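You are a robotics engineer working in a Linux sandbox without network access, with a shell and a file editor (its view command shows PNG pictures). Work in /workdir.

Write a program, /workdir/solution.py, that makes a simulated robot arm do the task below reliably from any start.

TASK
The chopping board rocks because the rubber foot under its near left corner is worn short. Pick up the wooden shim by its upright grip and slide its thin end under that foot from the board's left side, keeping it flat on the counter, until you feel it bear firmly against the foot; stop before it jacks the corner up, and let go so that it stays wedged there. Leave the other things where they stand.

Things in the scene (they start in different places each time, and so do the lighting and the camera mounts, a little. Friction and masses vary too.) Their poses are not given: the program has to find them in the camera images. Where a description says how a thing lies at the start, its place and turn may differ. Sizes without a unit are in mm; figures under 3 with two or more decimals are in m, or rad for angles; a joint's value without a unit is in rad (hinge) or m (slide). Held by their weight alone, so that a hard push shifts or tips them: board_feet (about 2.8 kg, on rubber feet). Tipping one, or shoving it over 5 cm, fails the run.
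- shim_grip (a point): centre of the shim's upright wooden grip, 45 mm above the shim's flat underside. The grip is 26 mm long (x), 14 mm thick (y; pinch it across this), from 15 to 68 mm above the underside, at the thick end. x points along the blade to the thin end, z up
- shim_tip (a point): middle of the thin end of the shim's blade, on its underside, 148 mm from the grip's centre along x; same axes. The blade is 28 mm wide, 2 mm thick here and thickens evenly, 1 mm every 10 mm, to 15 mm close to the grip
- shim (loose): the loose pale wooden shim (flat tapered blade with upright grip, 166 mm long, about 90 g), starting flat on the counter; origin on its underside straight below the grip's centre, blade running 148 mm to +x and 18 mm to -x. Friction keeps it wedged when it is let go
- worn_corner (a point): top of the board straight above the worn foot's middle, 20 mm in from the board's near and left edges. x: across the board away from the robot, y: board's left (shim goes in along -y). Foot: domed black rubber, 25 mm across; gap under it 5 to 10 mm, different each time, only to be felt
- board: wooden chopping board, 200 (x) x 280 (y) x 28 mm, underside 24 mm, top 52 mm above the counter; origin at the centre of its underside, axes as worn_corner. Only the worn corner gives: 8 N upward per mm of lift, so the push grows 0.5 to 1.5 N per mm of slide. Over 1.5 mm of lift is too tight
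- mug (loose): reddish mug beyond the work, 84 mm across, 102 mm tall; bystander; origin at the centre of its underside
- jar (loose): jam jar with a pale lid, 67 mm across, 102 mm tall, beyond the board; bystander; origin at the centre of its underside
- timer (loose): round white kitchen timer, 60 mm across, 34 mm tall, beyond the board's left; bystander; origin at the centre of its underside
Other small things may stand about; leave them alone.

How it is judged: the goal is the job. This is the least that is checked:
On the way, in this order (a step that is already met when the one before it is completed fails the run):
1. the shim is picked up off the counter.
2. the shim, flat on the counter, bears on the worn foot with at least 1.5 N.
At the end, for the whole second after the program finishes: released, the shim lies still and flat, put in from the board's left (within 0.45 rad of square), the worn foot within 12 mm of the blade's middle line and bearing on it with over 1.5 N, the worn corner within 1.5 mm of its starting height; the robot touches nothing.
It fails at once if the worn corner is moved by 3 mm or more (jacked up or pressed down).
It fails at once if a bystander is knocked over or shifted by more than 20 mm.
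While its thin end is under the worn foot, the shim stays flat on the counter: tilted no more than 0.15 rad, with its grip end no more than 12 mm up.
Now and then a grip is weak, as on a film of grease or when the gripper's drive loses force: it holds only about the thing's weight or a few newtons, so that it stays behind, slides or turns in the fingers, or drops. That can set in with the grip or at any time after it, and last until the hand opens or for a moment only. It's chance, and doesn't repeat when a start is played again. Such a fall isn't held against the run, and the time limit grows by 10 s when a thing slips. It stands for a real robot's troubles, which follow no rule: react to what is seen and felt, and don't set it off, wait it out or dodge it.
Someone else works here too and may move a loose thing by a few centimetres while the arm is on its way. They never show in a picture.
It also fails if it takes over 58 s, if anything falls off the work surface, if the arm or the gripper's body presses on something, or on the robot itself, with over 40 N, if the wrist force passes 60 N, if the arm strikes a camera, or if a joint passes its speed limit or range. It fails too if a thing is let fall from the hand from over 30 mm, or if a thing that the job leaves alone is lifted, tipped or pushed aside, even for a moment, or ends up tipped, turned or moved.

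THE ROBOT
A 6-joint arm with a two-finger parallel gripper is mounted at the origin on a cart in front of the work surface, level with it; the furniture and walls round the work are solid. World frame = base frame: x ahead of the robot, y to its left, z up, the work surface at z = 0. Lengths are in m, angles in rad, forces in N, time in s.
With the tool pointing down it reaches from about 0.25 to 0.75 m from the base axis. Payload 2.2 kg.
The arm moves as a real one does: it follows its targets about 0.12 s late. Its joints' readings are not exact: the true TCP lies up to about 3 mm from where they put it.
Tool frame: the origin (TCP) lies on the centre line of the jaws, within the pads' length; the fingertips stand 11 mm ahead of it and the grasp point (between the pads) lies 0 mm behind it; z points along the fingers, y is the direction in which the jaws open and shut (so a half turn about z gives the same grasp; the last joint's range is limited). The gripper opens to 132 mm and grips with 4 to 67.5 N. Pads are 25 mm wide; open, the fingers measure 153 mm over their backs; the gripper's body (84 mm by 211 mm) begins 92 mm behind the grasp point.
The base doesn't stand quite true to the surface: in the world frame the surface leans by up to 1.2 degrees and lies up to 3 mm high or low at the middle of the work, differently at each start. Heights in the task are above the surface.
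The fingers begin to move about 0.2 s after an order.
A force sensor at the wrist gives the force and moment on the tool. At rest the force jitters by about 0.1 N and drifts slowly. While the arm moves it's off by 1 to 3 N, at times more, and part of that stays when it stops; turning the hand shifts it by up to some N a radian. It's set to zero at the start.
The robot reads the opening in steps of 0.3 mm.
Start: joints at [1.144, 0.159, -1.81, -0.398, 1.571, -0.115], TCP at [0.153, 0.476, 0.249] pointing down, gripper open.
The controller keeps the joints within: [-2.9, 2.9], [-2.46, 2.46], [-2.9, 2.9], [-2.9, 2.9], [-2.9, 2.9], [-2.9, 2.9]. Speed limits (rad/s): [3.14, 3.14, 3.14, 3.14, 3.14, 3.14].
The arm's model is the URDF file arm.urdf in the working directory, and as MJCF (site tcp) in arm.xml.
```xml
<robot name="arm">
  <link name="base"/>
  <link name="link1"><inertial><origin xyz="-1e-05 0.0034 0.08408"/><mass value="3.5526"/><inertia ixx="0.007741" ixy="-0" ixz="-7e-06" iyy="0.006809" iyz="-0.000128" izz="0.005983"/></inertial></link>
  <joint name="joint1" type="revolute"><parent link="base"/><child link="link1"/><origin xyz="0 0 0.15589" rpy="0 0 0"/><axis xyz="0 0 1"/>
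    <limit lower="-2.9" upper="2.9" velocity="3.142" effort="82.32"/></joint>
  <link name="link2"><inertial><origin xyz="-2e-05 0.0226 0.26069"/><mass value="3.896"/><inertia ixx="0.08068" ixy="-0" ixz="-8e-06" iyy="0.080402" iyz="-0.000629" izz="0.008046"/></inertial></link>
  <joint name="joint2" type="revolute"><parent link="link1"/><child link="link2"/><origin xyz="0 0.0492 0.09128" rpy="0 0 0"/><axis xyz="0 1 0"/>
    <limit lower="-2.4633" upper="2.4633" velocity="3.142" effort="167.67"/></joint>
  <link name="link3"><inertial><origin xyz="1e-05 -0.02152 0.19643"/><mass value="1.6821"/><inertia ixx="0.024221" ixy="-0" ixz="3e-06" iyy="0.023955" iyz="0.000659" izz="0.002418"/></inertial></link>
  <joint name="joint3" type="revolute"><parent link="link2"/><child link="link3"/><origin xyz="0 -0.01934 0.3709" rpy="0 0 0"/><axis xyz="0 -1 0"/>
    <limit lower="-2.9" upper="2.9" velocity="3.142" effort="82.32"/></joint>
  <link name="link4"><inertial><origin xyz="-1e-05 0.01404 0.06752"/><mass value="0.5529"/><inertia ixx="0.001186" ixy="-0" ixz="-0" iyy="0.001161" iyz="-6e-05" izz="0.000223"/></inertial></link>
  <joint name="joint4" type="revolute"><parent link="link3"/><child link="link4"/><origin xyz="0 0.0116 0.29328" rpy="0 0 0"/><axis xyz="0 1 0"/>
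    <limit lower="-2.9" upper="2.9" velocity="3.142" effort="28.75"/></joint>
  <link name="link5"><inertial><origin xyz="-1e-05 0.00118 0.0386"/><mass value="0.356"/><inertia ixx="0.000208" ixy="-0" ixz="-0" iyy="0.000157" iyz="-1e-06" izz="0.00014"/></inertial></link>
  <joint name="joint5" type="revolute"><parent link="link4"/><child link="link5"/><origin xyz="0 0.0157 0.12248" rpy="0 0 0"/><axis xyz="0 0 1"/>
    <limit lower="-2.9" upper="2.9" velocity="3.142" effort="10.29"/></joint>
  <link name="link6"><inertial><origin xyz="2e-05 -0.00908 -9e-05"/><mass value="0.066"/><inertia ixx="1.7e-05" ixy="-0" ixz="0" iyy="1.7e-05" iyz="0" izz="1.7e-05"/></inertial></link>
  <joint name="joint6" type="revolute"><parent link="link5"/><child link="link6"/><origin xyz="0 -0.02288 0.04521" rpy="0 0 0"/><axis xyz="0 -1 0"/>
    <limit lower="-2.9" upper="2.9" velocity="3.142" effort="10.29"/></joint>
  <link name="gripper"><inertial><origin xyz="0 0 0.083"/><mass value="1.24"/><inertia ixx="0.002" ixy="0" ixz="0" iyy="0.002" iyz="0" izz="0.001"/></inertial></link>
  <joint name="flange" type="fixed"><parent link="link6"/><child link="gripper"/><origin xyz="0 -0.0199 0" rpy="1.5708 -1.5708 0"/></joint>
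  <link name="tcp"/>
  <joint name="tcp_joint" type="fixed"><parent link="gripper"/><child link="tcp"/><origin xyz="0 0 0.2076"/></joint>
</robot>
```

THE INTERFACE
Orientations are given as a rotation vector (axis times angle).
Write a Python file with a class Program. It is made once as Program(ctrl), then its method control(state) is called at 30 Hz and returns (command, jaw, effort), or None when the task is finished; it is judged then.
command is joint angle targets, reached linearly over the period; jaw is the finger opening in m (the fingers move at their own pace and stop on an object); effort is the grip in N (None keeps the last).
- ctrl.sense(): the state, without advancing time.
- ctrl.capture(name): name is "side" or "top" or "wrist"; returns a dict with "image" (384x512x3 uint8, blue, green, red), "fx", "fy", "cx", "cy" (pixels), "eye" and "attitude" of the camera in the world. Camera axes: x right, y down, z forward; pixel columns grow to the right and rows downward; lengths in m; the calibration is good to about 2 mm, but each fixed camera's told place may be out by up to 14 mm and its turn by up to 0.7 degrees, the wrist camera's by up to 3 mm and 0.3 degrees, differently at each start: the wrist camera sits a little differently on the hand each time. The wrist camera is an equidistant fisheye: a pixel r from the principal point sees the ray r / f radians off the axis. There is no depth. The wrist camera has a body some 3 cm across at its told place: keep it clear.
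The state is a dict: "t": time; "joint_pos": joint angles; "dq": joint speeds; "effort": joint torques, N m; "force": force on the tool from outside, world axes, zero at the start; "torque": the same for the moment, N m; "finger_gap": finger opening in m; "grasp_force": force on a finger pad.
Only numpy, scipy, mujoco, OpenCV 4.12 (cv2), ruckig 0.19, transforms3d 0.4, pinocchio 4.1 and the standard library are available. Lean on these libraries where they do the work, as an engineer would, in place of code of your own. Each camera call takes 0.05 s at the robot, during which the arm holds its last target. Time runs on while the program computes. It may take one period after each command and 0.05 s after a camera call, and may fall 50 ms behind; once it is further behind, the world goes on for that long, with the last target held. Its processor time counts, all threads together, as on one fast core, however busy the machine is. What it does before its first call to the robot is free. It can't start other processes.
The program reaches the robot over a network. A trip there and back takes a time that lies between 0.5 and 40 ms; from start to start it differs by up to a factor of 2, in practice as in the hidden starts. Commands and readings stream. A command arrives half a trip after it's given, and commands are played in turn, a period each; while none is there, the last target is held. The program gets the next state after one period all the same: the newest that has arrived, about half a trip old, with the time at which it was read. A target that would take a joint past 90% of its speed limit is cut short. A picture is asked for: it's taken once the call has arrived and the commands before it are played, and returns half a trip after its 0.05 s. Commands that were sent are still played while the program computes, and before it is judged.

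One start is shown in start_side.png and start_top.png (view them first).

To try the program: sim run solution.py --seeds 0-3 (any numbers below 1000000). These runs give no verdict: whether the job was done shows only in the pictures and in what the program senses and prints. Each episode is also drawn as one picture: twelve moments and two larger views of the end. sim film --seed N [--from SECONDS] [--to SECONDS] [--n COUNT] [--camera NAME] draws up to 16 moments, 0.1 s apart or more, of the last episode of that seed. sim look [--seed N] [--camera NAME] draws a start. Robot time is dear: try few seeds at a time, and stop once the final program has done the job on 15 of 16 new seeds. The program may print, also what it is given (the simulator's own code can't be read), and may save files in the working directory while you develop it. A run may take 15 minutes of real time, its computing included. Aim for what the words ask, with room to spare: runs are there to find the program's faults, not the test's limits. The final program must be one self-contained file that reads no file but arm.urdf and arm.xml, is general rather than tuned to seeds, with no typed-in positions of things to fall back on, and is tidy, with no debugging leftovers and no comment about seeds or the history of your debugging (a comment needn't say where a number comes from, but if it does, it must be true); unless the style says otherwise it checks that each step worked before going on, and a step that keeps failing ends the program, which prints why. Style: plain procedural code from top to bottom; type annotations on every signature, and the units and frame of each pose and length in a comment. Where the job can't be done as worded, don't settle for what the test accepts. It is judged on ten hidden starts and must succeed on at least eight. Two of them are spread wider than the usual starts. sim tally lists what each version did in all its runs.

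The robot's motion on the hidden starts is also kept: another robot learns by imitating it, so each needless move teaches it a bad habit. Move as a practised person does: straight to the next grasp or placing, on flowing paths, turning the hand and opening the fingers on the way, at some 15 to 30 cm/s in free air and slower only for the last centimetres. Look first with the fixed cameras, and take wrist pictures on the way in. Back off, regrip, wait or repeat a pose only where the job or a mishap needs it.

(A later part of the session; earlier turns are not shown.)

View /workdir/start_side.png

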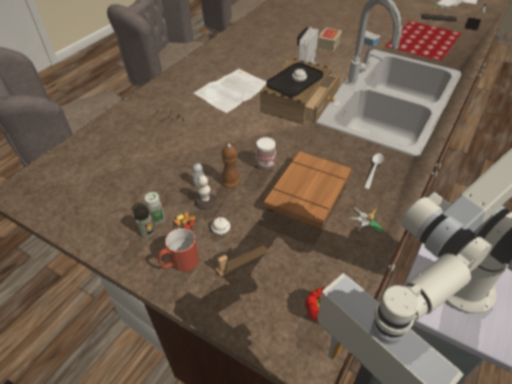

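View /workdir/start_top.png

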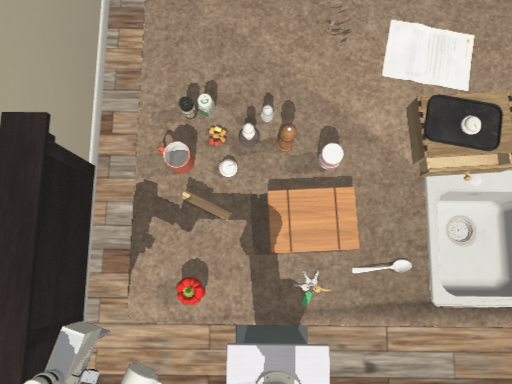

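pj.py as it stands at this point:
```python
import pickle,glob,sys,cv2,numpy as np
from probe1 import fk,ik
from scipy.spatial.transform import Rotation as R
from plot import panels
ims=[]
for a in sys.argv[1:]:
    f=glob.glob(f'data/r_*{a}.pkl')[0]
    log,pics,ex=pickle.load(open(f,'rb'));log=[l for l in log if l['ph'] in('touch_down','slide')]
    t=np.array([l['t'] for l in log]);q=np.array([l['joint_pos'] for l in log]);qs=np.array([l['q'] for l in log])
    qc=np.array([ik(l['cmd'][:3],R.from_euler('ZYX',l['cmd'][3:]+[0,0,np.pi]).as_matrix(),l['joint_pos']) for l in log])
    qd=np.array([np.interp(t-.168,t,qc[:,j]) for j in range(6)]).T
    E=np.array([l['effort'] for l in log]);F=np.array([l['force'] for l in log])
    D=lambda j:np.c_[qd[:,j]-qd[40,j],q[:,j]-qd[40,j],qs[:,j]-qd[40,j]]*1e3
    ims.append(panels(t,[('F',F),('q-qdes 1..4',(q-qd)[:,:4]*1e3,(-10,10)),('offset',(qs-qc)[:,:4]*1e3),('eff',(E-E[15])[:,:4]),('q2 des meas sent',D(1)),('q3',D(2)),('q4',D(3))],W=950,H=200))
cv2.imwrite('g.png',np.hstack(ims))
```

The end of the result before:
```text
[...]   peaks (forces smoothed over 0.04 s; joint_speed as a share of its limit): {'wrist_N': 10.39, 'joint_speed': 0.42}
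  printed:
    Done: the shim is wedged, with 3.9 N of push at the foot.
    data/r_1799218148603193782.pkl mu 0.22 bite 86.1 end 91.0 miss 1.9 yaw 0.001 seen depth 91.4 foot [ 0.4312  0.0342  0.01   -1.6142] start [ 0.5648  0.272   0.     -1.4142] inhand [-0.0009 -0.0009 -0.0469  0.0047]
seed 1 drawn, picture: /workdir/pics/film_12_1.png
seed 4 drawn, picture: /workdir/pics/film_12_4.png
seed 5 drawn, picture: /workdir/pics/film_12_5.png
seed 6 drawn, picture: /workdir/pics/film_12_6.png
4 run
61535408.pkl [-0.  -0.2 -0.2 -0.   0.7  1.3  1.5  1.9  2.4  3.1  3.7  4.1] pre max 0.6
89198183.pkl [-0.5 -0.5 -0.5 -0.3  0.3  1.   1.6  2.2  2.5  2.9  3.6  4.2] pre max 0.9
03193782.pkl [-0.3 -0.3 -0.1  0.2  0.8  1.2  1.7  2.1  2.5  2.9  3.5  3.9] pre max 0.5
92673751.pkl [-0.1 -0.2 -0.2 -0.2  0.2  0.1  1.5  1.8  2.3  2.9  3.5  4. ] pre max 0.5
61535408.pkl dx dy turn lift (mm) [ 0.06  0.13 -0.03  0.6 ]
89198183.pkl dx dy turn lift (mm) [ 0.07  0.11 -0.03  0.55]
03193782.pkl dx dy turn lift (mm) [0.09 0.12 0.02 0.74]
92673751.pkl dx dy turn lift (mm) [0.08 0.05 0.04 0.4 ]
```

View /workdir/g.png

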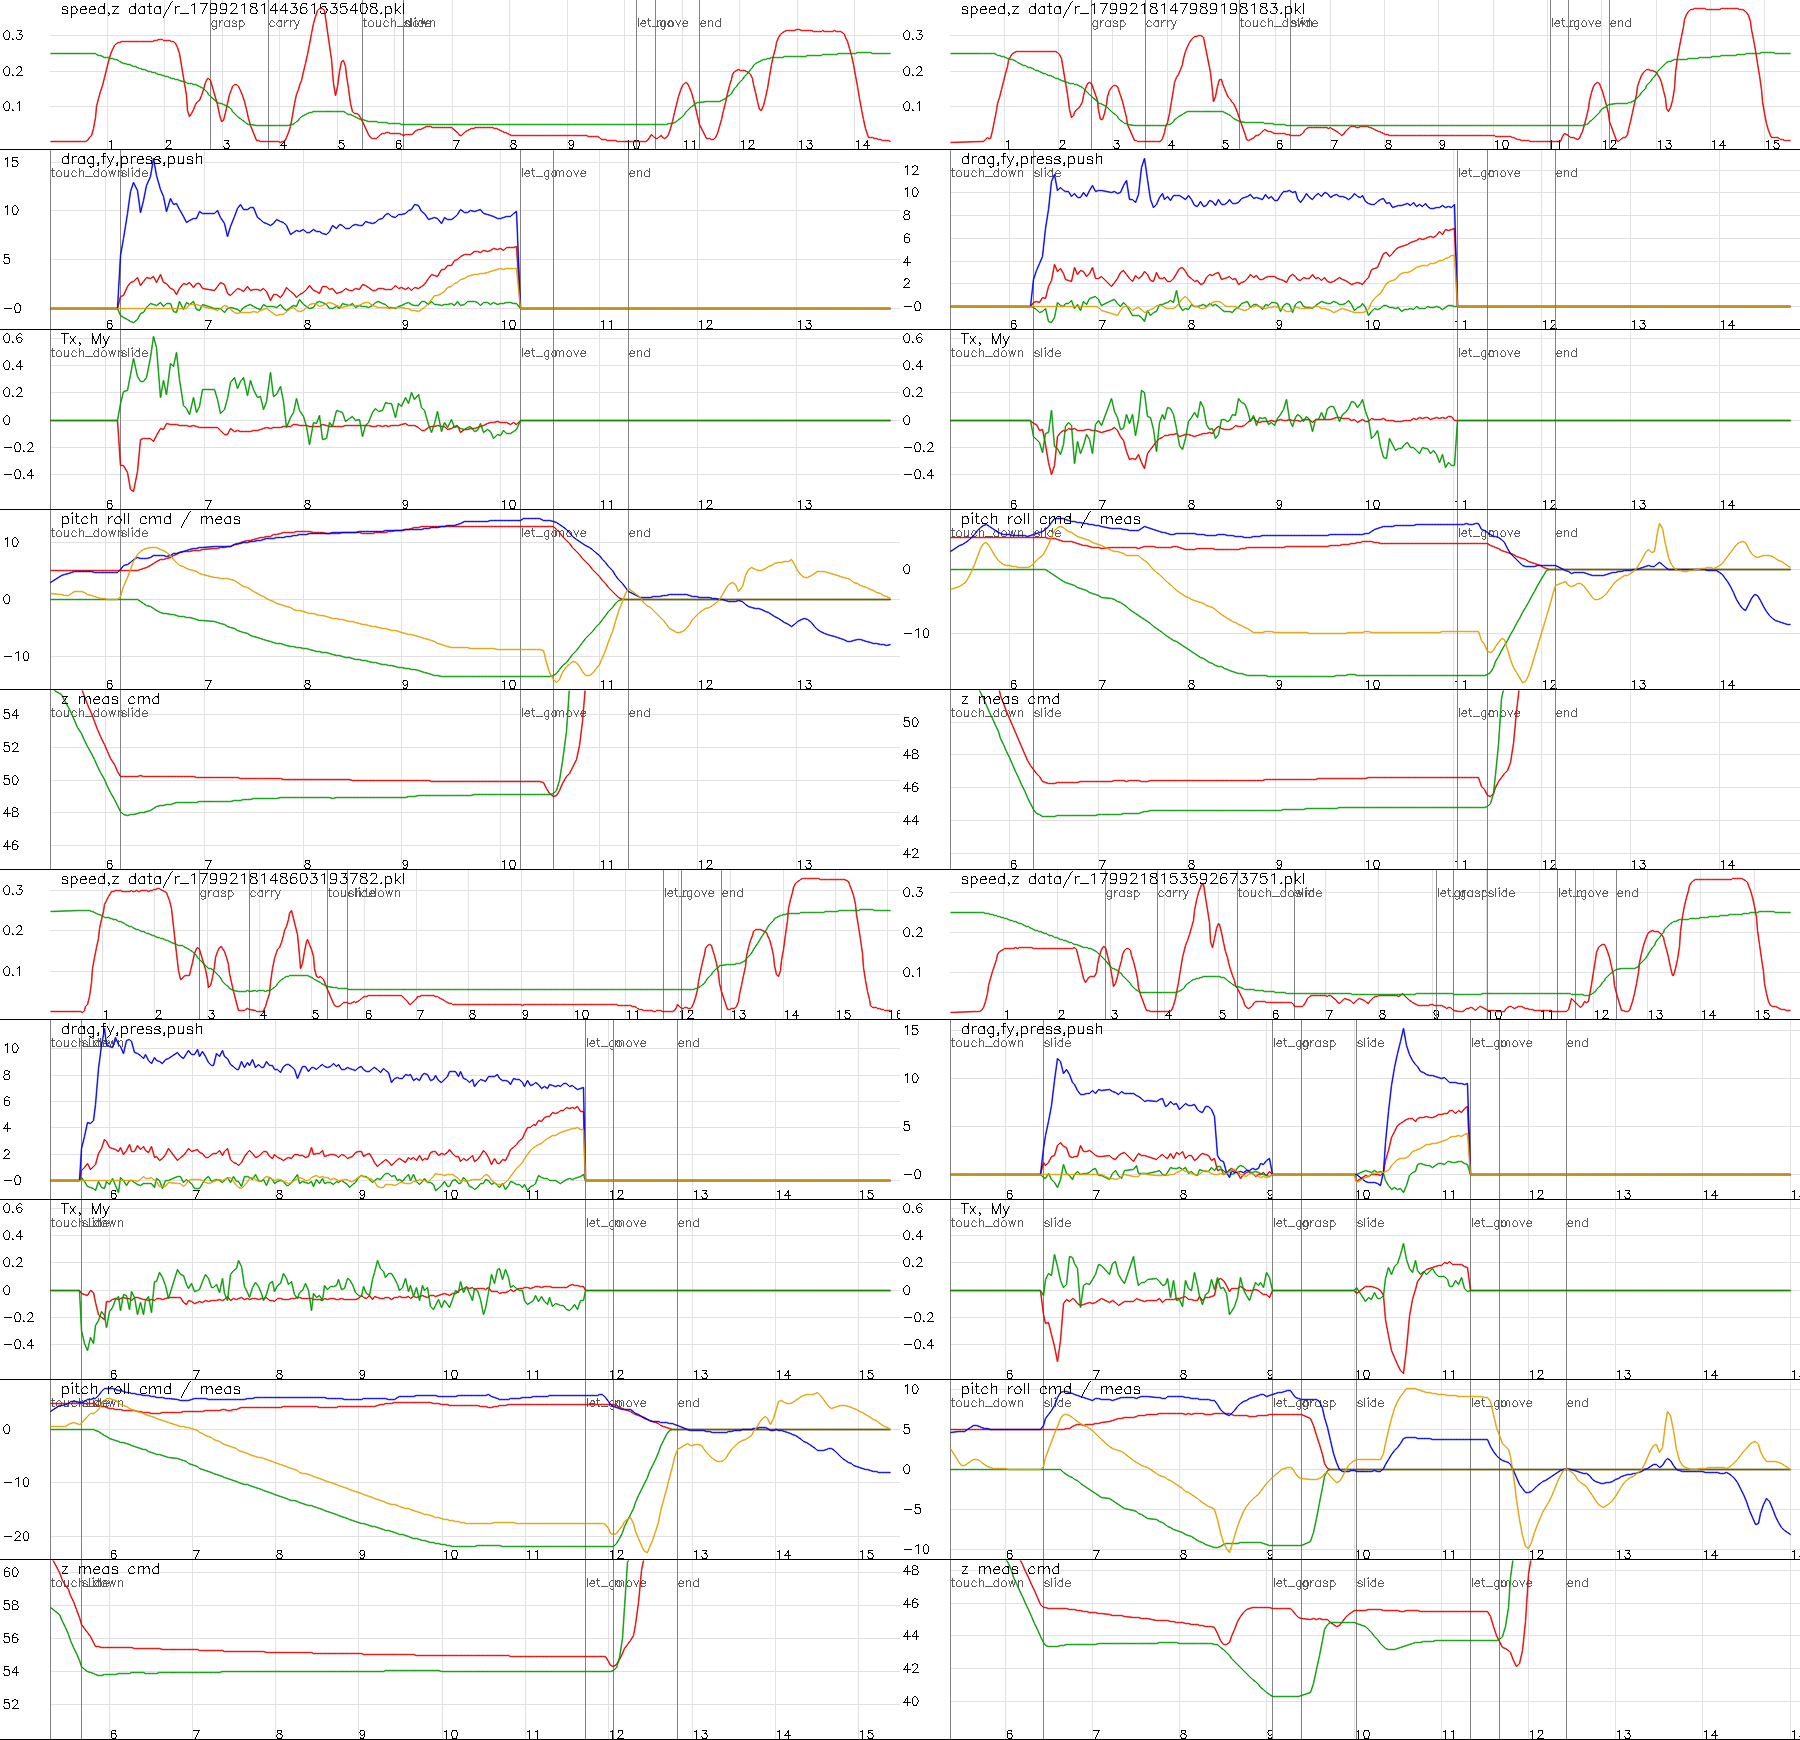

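```bash
cd /workdir; python3 pj.py 92673751; python3 - <<'E'
import pickle,glob,numpy as np
np.set_printoptions(precision=2,suppress=True,linewidth=200)
log,pics,ex=pickle.load(open(glob.glob('data/r_*92673751.pkl')[0],'rb'))
for l in log:
    if 8.25<l['t']<9.1: print(l['t'],l['force'],l['torque'],l['finger_gap'],round(l['grasp_force'],1),l.get('depth'))
for c in ex['calls']: print(c[0],pics[c[1]]['by'],round(pics[c[1]]['t'],2),c[2][0]*1e3,None if c[3] is None else np.round((c[3]-c[2][0])*1e3,1))
E
sim tally | tail -2
```

View /workdir/g.png

```text
8.2667 [1.39 0.6  5.47] [ 0.03  0.02 -0.08] 0.013932 35.0 0.012558159464407644
8.3 [1.33 0.44 6.1 ] [ 0.02  0.   -0.08] 0.013932 35.0 0.013909007198894204
8.3333 [1.31 0.39 6.09] [ 0.03  0.   -0.08] 0.013932 35.0 0.015256699973355912
8.3667 [ 1.68 -0.17  5.8 ] [ 0.   -0.01 -0.09] 0.013932 35.0 0.016584320178080612
8.4 [1.37 0.08 5.07] [ 0.02 -0.02 -0.09] 0.013932 35.0 0.017868974171491355
8.4333 [ 1.64 -1.19  1.08] [-0.01 -0.12 -0.08] 0.013932 14.8 0.01929043175858771
8.4667 [ 1.7  -1.14  0.58] [-0.05 -0.13 -0.07] 0.013932 8.8 0.02071329364147687
8.5 [ 0.9  -1.13  0.42] [-0.06 -0.12 -0.07] 0.013932 7.7 0.02202711251750926
8.5333 [ 0.96 -1.45 -0.72] [-0.12 -0.07 -0.07] 0.013932 7.5 0.023208859208113303
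8.5667 [ 1.39 -1.06 -1.22] [-0.14 -0.03 -0.07] 0.013932 7.5 0.024256738970595493
8.6 [ 0.89 -0.96 -0.46] [-0.14 -0.05 -0.08] 0.013932 7.4 0.0251000208271163
8.6333 [ 0.93 -1.12 -0.71] [-0.13 -0.05 -0.07] 0.013932 7.4 0.025777789572213165
8.6667 [ 1.56 -1.45 -0.7 ] [-0.13 -0.05 -0.08] 0.013932 7.4 0.026357200368304197
8.7 [ 1.69 -2.03 -0.64] [-0.13 -0.06 -0.08] 0.013932 7.4 0.026890450937785387
8.7333 [ 1.59 -1.66 -0.7 ] [-0.13 -0.05 -0.07] 0.013932 7.4 0.027403942762101927
8.7667 [ 1.31 -1.43 -0.54] [-0.13 -0.04 -0.08] 0.013932 7.4 0.027917178301476872
8.8 [ 1.05 -1.24 -0.49] [-0.13 -0.04 -0.07] 0.013932 7.4 0.028442241236953596
8.8333 [ 1.02 -1.47 -0.26] [-0.13 -0.04 -0.08] 0.013932 7.4 0.028979486695952197
8.8667 [ 1.08 -1.79 -0.42] [-0.14 -0.04 -0.09] 0.013932 7.4 0.029525281190541503
8.9 [ 1.02 -1.62 -0.26] [-0.13 -0.04 -0.08] 0.013932 7.4 0.030077149045569403
8.9333 [ 0.92 -1.57  0.19] [-0.11 -0.02 -0.09] 0.013932 7.4 0.030616680314371498
8.9667 [ 0.84 -1.31  0.16] [-0.08 -0.01 -0.09] 0.013932 7.4 0.031181063473368926
9.0 [ 0.66 -1.61  0.5 ] [-0.07 -0.01 -0.08] 0.013932 7.4 0.031806845901196396
9.0333 [ 0.59 -1.24  0.78] [-0.03  0.   -0.08] 0.013932 35.0 0.032372808683952925
9.0667 [ 0.66 -1.04  1.43] [-0.   -0.02 -0.08] 0.013932 35.0 None
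fit_shim look_for_shim 2.33 [  416.86   396.32     0.   -2064.27] [ 0.1  0.8  2.  11.5]
fit_shim look_for_shim 2.86 [  416.94   397.16     2.05 -2052.73] [-0.6  0.5  0.1  0. ]
fit_shim place_foot 3.52 [  411.6    384.34     2.2  -2052.7 ] [ 0.5  0.3 -0.   0.5]
fit_shim grasp 3.83 [  416.45   398.33     2.2  -2052.05] [-0.7 -0.4  0.1  1.4]
fit_shim check_grasp 4.7 [  415.71   397.95     2.26 -2050.62] [-0.   0.1 -0.2  1.1]
fit_shim check_grasp 5.33 [  415.71   397.95     2.26 -2050.62] [-0.1  0.1 -0.2  1.2]
fit_foot look_at_corner 7.07 [  538.25    70.84    -0.19 -1664.27] None
fit_foot look_at_corner 7.33 [  538.25    70.84    -0.19 -1664.27] None
fit_foot look_at_corner 7.6 [  538.25    70.84    -0.19 -1664.27] [ 0.4 -0.7 -0.   0.9]
fit_shim look_for_shim 9.37 [  550.89   182.55    -0.22 -1664.05] [ 0.5 -0.1  0.  -2.2]
fit_shim grasp 10.0 [  551.72   181.54    -0.2  -1667.4 ] [-0.6  1.1  0.   4.4]
fit_shim check_wedge 12.4 [  550.38   176.64    -0.27 -1657.35] [-0.3 -0.5  0.   1.1]
fit_foot check_wedge 12.4 [  538.25    70.84    -0.19 -1664.27] [0.  0.  0.  3.9]
version 4, dbg.py: 4 runs, on seeds 1,4-6; peak wrist force 15 N, highest fall 0 mm, largest shift of a thing to be left alone 0 mm
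The program as it stands hasn't run.
```

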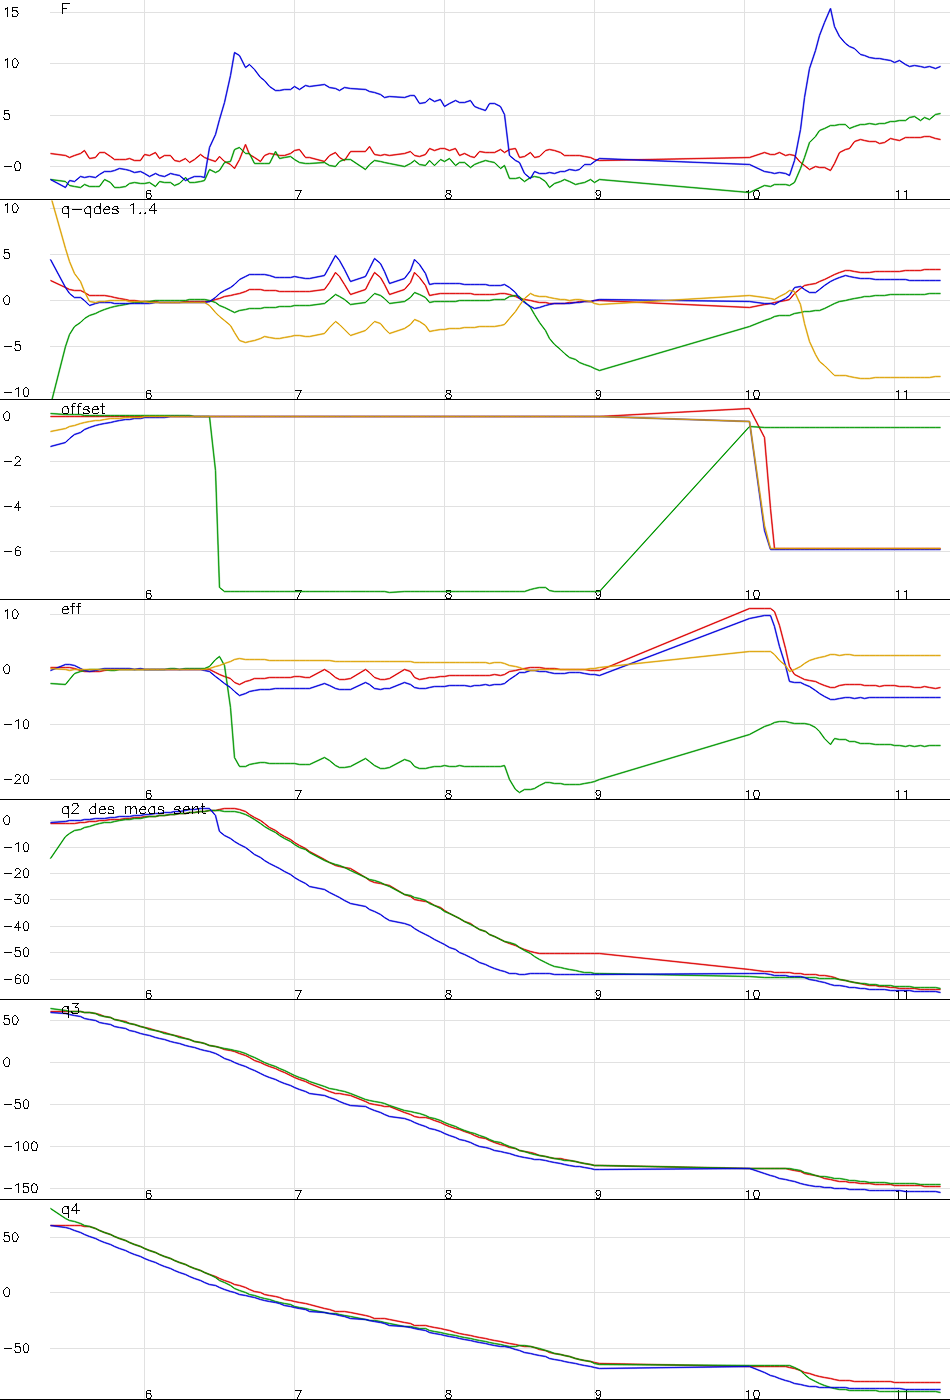

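```bash
cd /workdir; cat > o2.py <<'E'
import pickle,glob,numpy as np,cv2,solution as S,off
out=[]
for f in sorted(glob.glob('data/r_*'))[-4:]:
    log,pics,ex=pickle.load(open(f,'rb'));off.REF.clear();PP=[off.P(p) for p in pics]
    for c in ex['calls']:
        if c[0]=='fit_foot' and pics[c[1]]['by']=='look_at_corner':
            p=PP[c[1]];g=c[2][0];o=S.corner_outline(S.relative(g,np.append(p['eye'],0)))
            pose,e=S.fit_outline(p,o,g,True,.025,(.03,.03,.0002,.003));print((pose-g)*1e3,np.sum(e[:,:2]<0,axis=0),off.REF['wrist'].ravel())
            im=cv2.resize(p['image'],None,fx=3,fy=3);r=cv2.resize(cv2.cvtColor(np.clip(p['red']*600+60,0,255).astype(np.uint8),8),None,fx=3,fy=3)
            for u in S.project(p,pose[:3]+o[:,:3]@S.turn(pose[3]).T): cv2.circle(im,tuple(int(a) for a in u*3+1.5),1,(255,255,0),-1)
            out.append(np.hstack([im[:220,400:1050],r[:220,400:1050]]))
cv2.imwrite('a.png',np.vstack(out))
E
python3 o2.py
```

View /workdir/a.png

```text
[ 0.7933 -0.9808  0.006   6.2696] [20  6] [0.3365 0.2624]
[ 0.491  -1.298   0.0069  7.5493] [19  7] [0.2916 0.2276]
[1.0355 0.5533 0.002  0.6622] [20  8] [0.2814 0.2076]
[ 6.8516 -1.5375 -0.      0.0184] [20  0] [0.3306 0.2441]
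[ 0.4653 -0.6175  0.005   1.6865] [19  1] [0.3306 0.2441]
[ 0.285  -0.4906  0.0046  1.3273] [19  5] [0.3306 0.2441]
```

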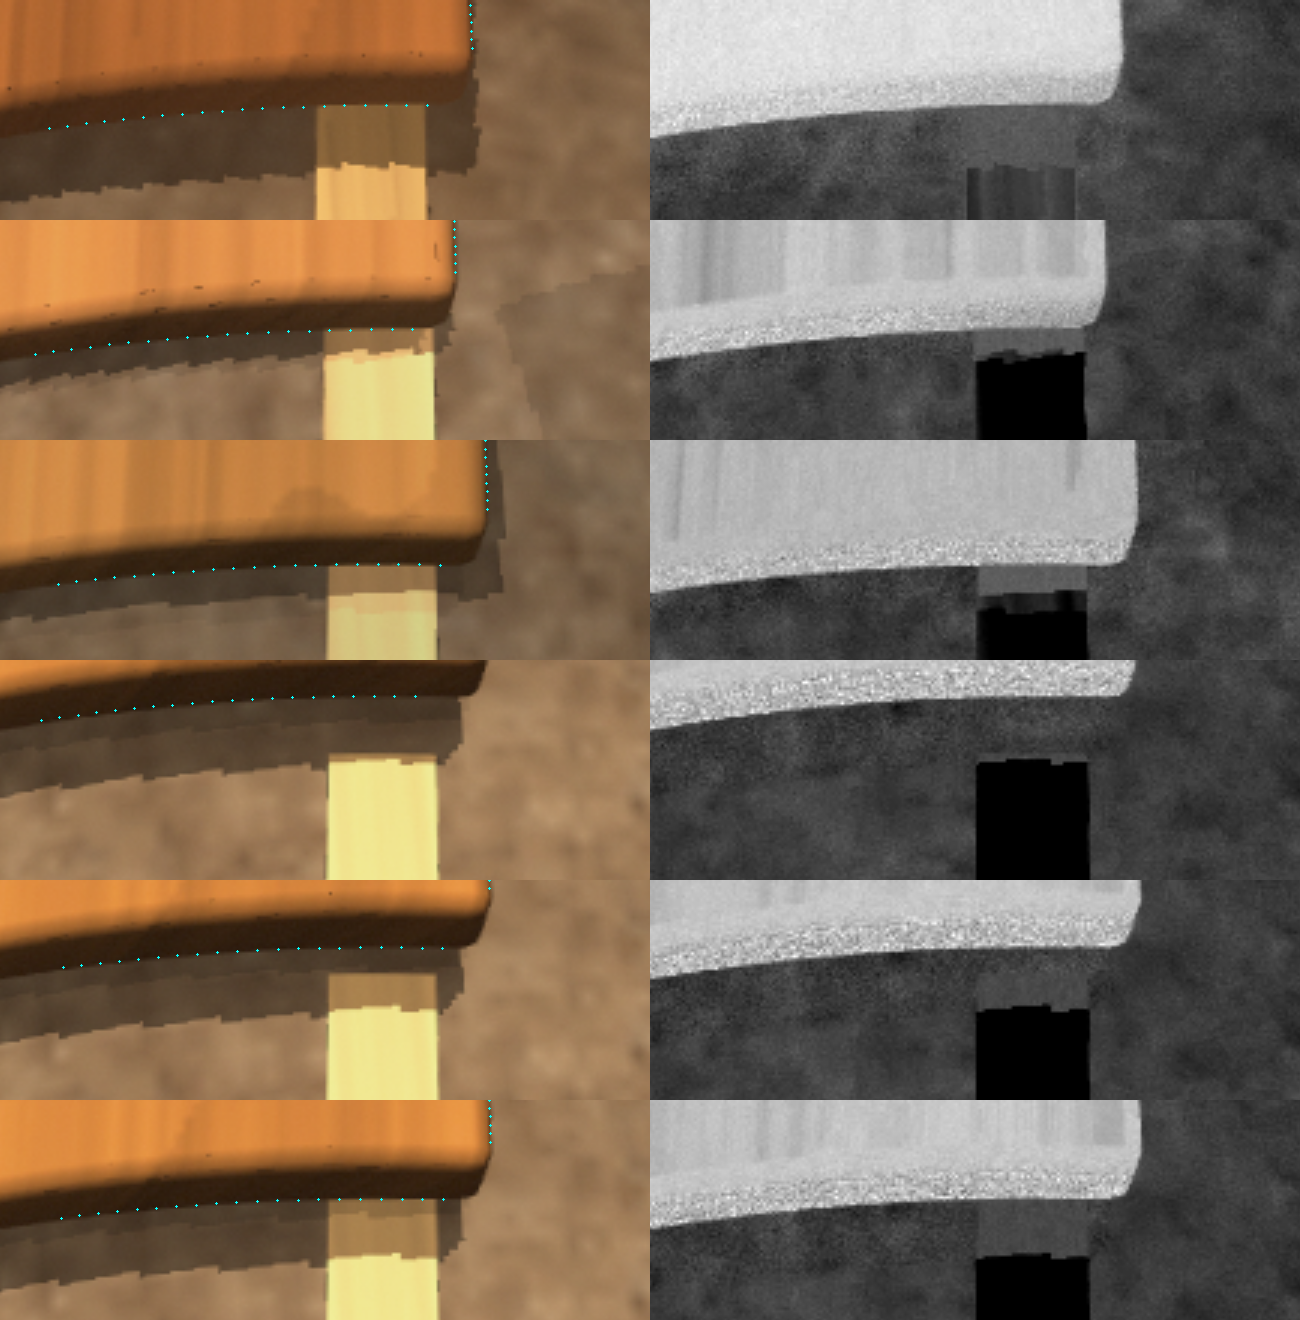

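```bash
cd /workdir; cat > o3.py <<'E'
import pickle,glob,numpy as np,cv2,solution as S,off,sys
np.set_printoptions(precision=1)
out=[]
for f in sorted(glob.glob('data/r_*')):
    log,pics,ex=pickle.load(open(f,'rb'));off.REF.clear();PP=[off.P(p) for p in pics]
    foot=S.search_board(PP[0]);s0=S.search_shim(PP[0],S.compose(foot,(-.27,.03,0,0)),.2,1.3);s1=S.fit_shim(PP[0],s0,foot,.0002,.1)
    true=[c[3] for c in ex['calls'] if c[0]=='fit_foot' and c[3] is not None][0]
    w=[c[3] for c in ex['calls'] if pics[c[1]]['by']=='look_for_shim'][1]
    c=[c for c in ex['calls'] if pics[c[1]]['by']=='place_foot'][0];p=PP[c[1]]
    print(f[-12:],'true err',(foot-true)[:2]*1e3,'first',(s0-w)[:2]*1e3,None if s1 is None else (s1-w)[:2]*1e3,'second',None if c[3] is None else (c[3]-w)[:2]*1e3)
    u=S.project(p,w[:3]).astype(int);crop=lambda im:cv2.resize(im[u[1]-40:u[1]+40,u[0]-30:u[0]+90],None,fx=4,fy=4,interpolation=cv2.INTER_CUBIC)
    out.append(np.hstack([crop(p['image']),crop(cv2.cvtColor(np.clip(p['yellow']*600+100,0,255).astype(np.uint8),8))]))
cv2.imwrite('a.png',np.vstack([np.hstack(out[i:i+2]) for i in range(0,8,2)]))
E
python3 o3.py
```

View /workdir/a.png

```text
14040502.pkl true err [ 0.7 -7.8] first [ 15.7 -31.6] [ 13.1 -30.6] second [ 1.1 -8.2]
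66969153.pkl true err [-12.1  19.6] first [-10.5  16.3] [-10.8  17.8] second [-8.3 17.9]
17570440.pkl true err [6.3 1.2] first [11.5  1.3] [11.6  2.3] second [11.8  1.4]
03332973.pkl true err [11.9  4.5] first [-3.3 11.2] [-2.4 14.8] second [12.8  2.8]
61535408.pkl true err [-12.2  19.7] first [-10.5  16.3] [-10.8  17.9] second [-10.5  18. ]
89198183.pkl true err [-12.9  10.1] first [-5.   5.8] [-6.2  6.3] second [-6.3  7.3]
03193782.pkl true err [-0.5 -4.1] first [-0.2 -5.4] [ 0.5 -2.1] second [ 0.1 -3. ]
92673751.pkl true err [-2.3  6. ] first [4.2 1.2] [4.2 3.4] second [ -4.3 -13. ]
```

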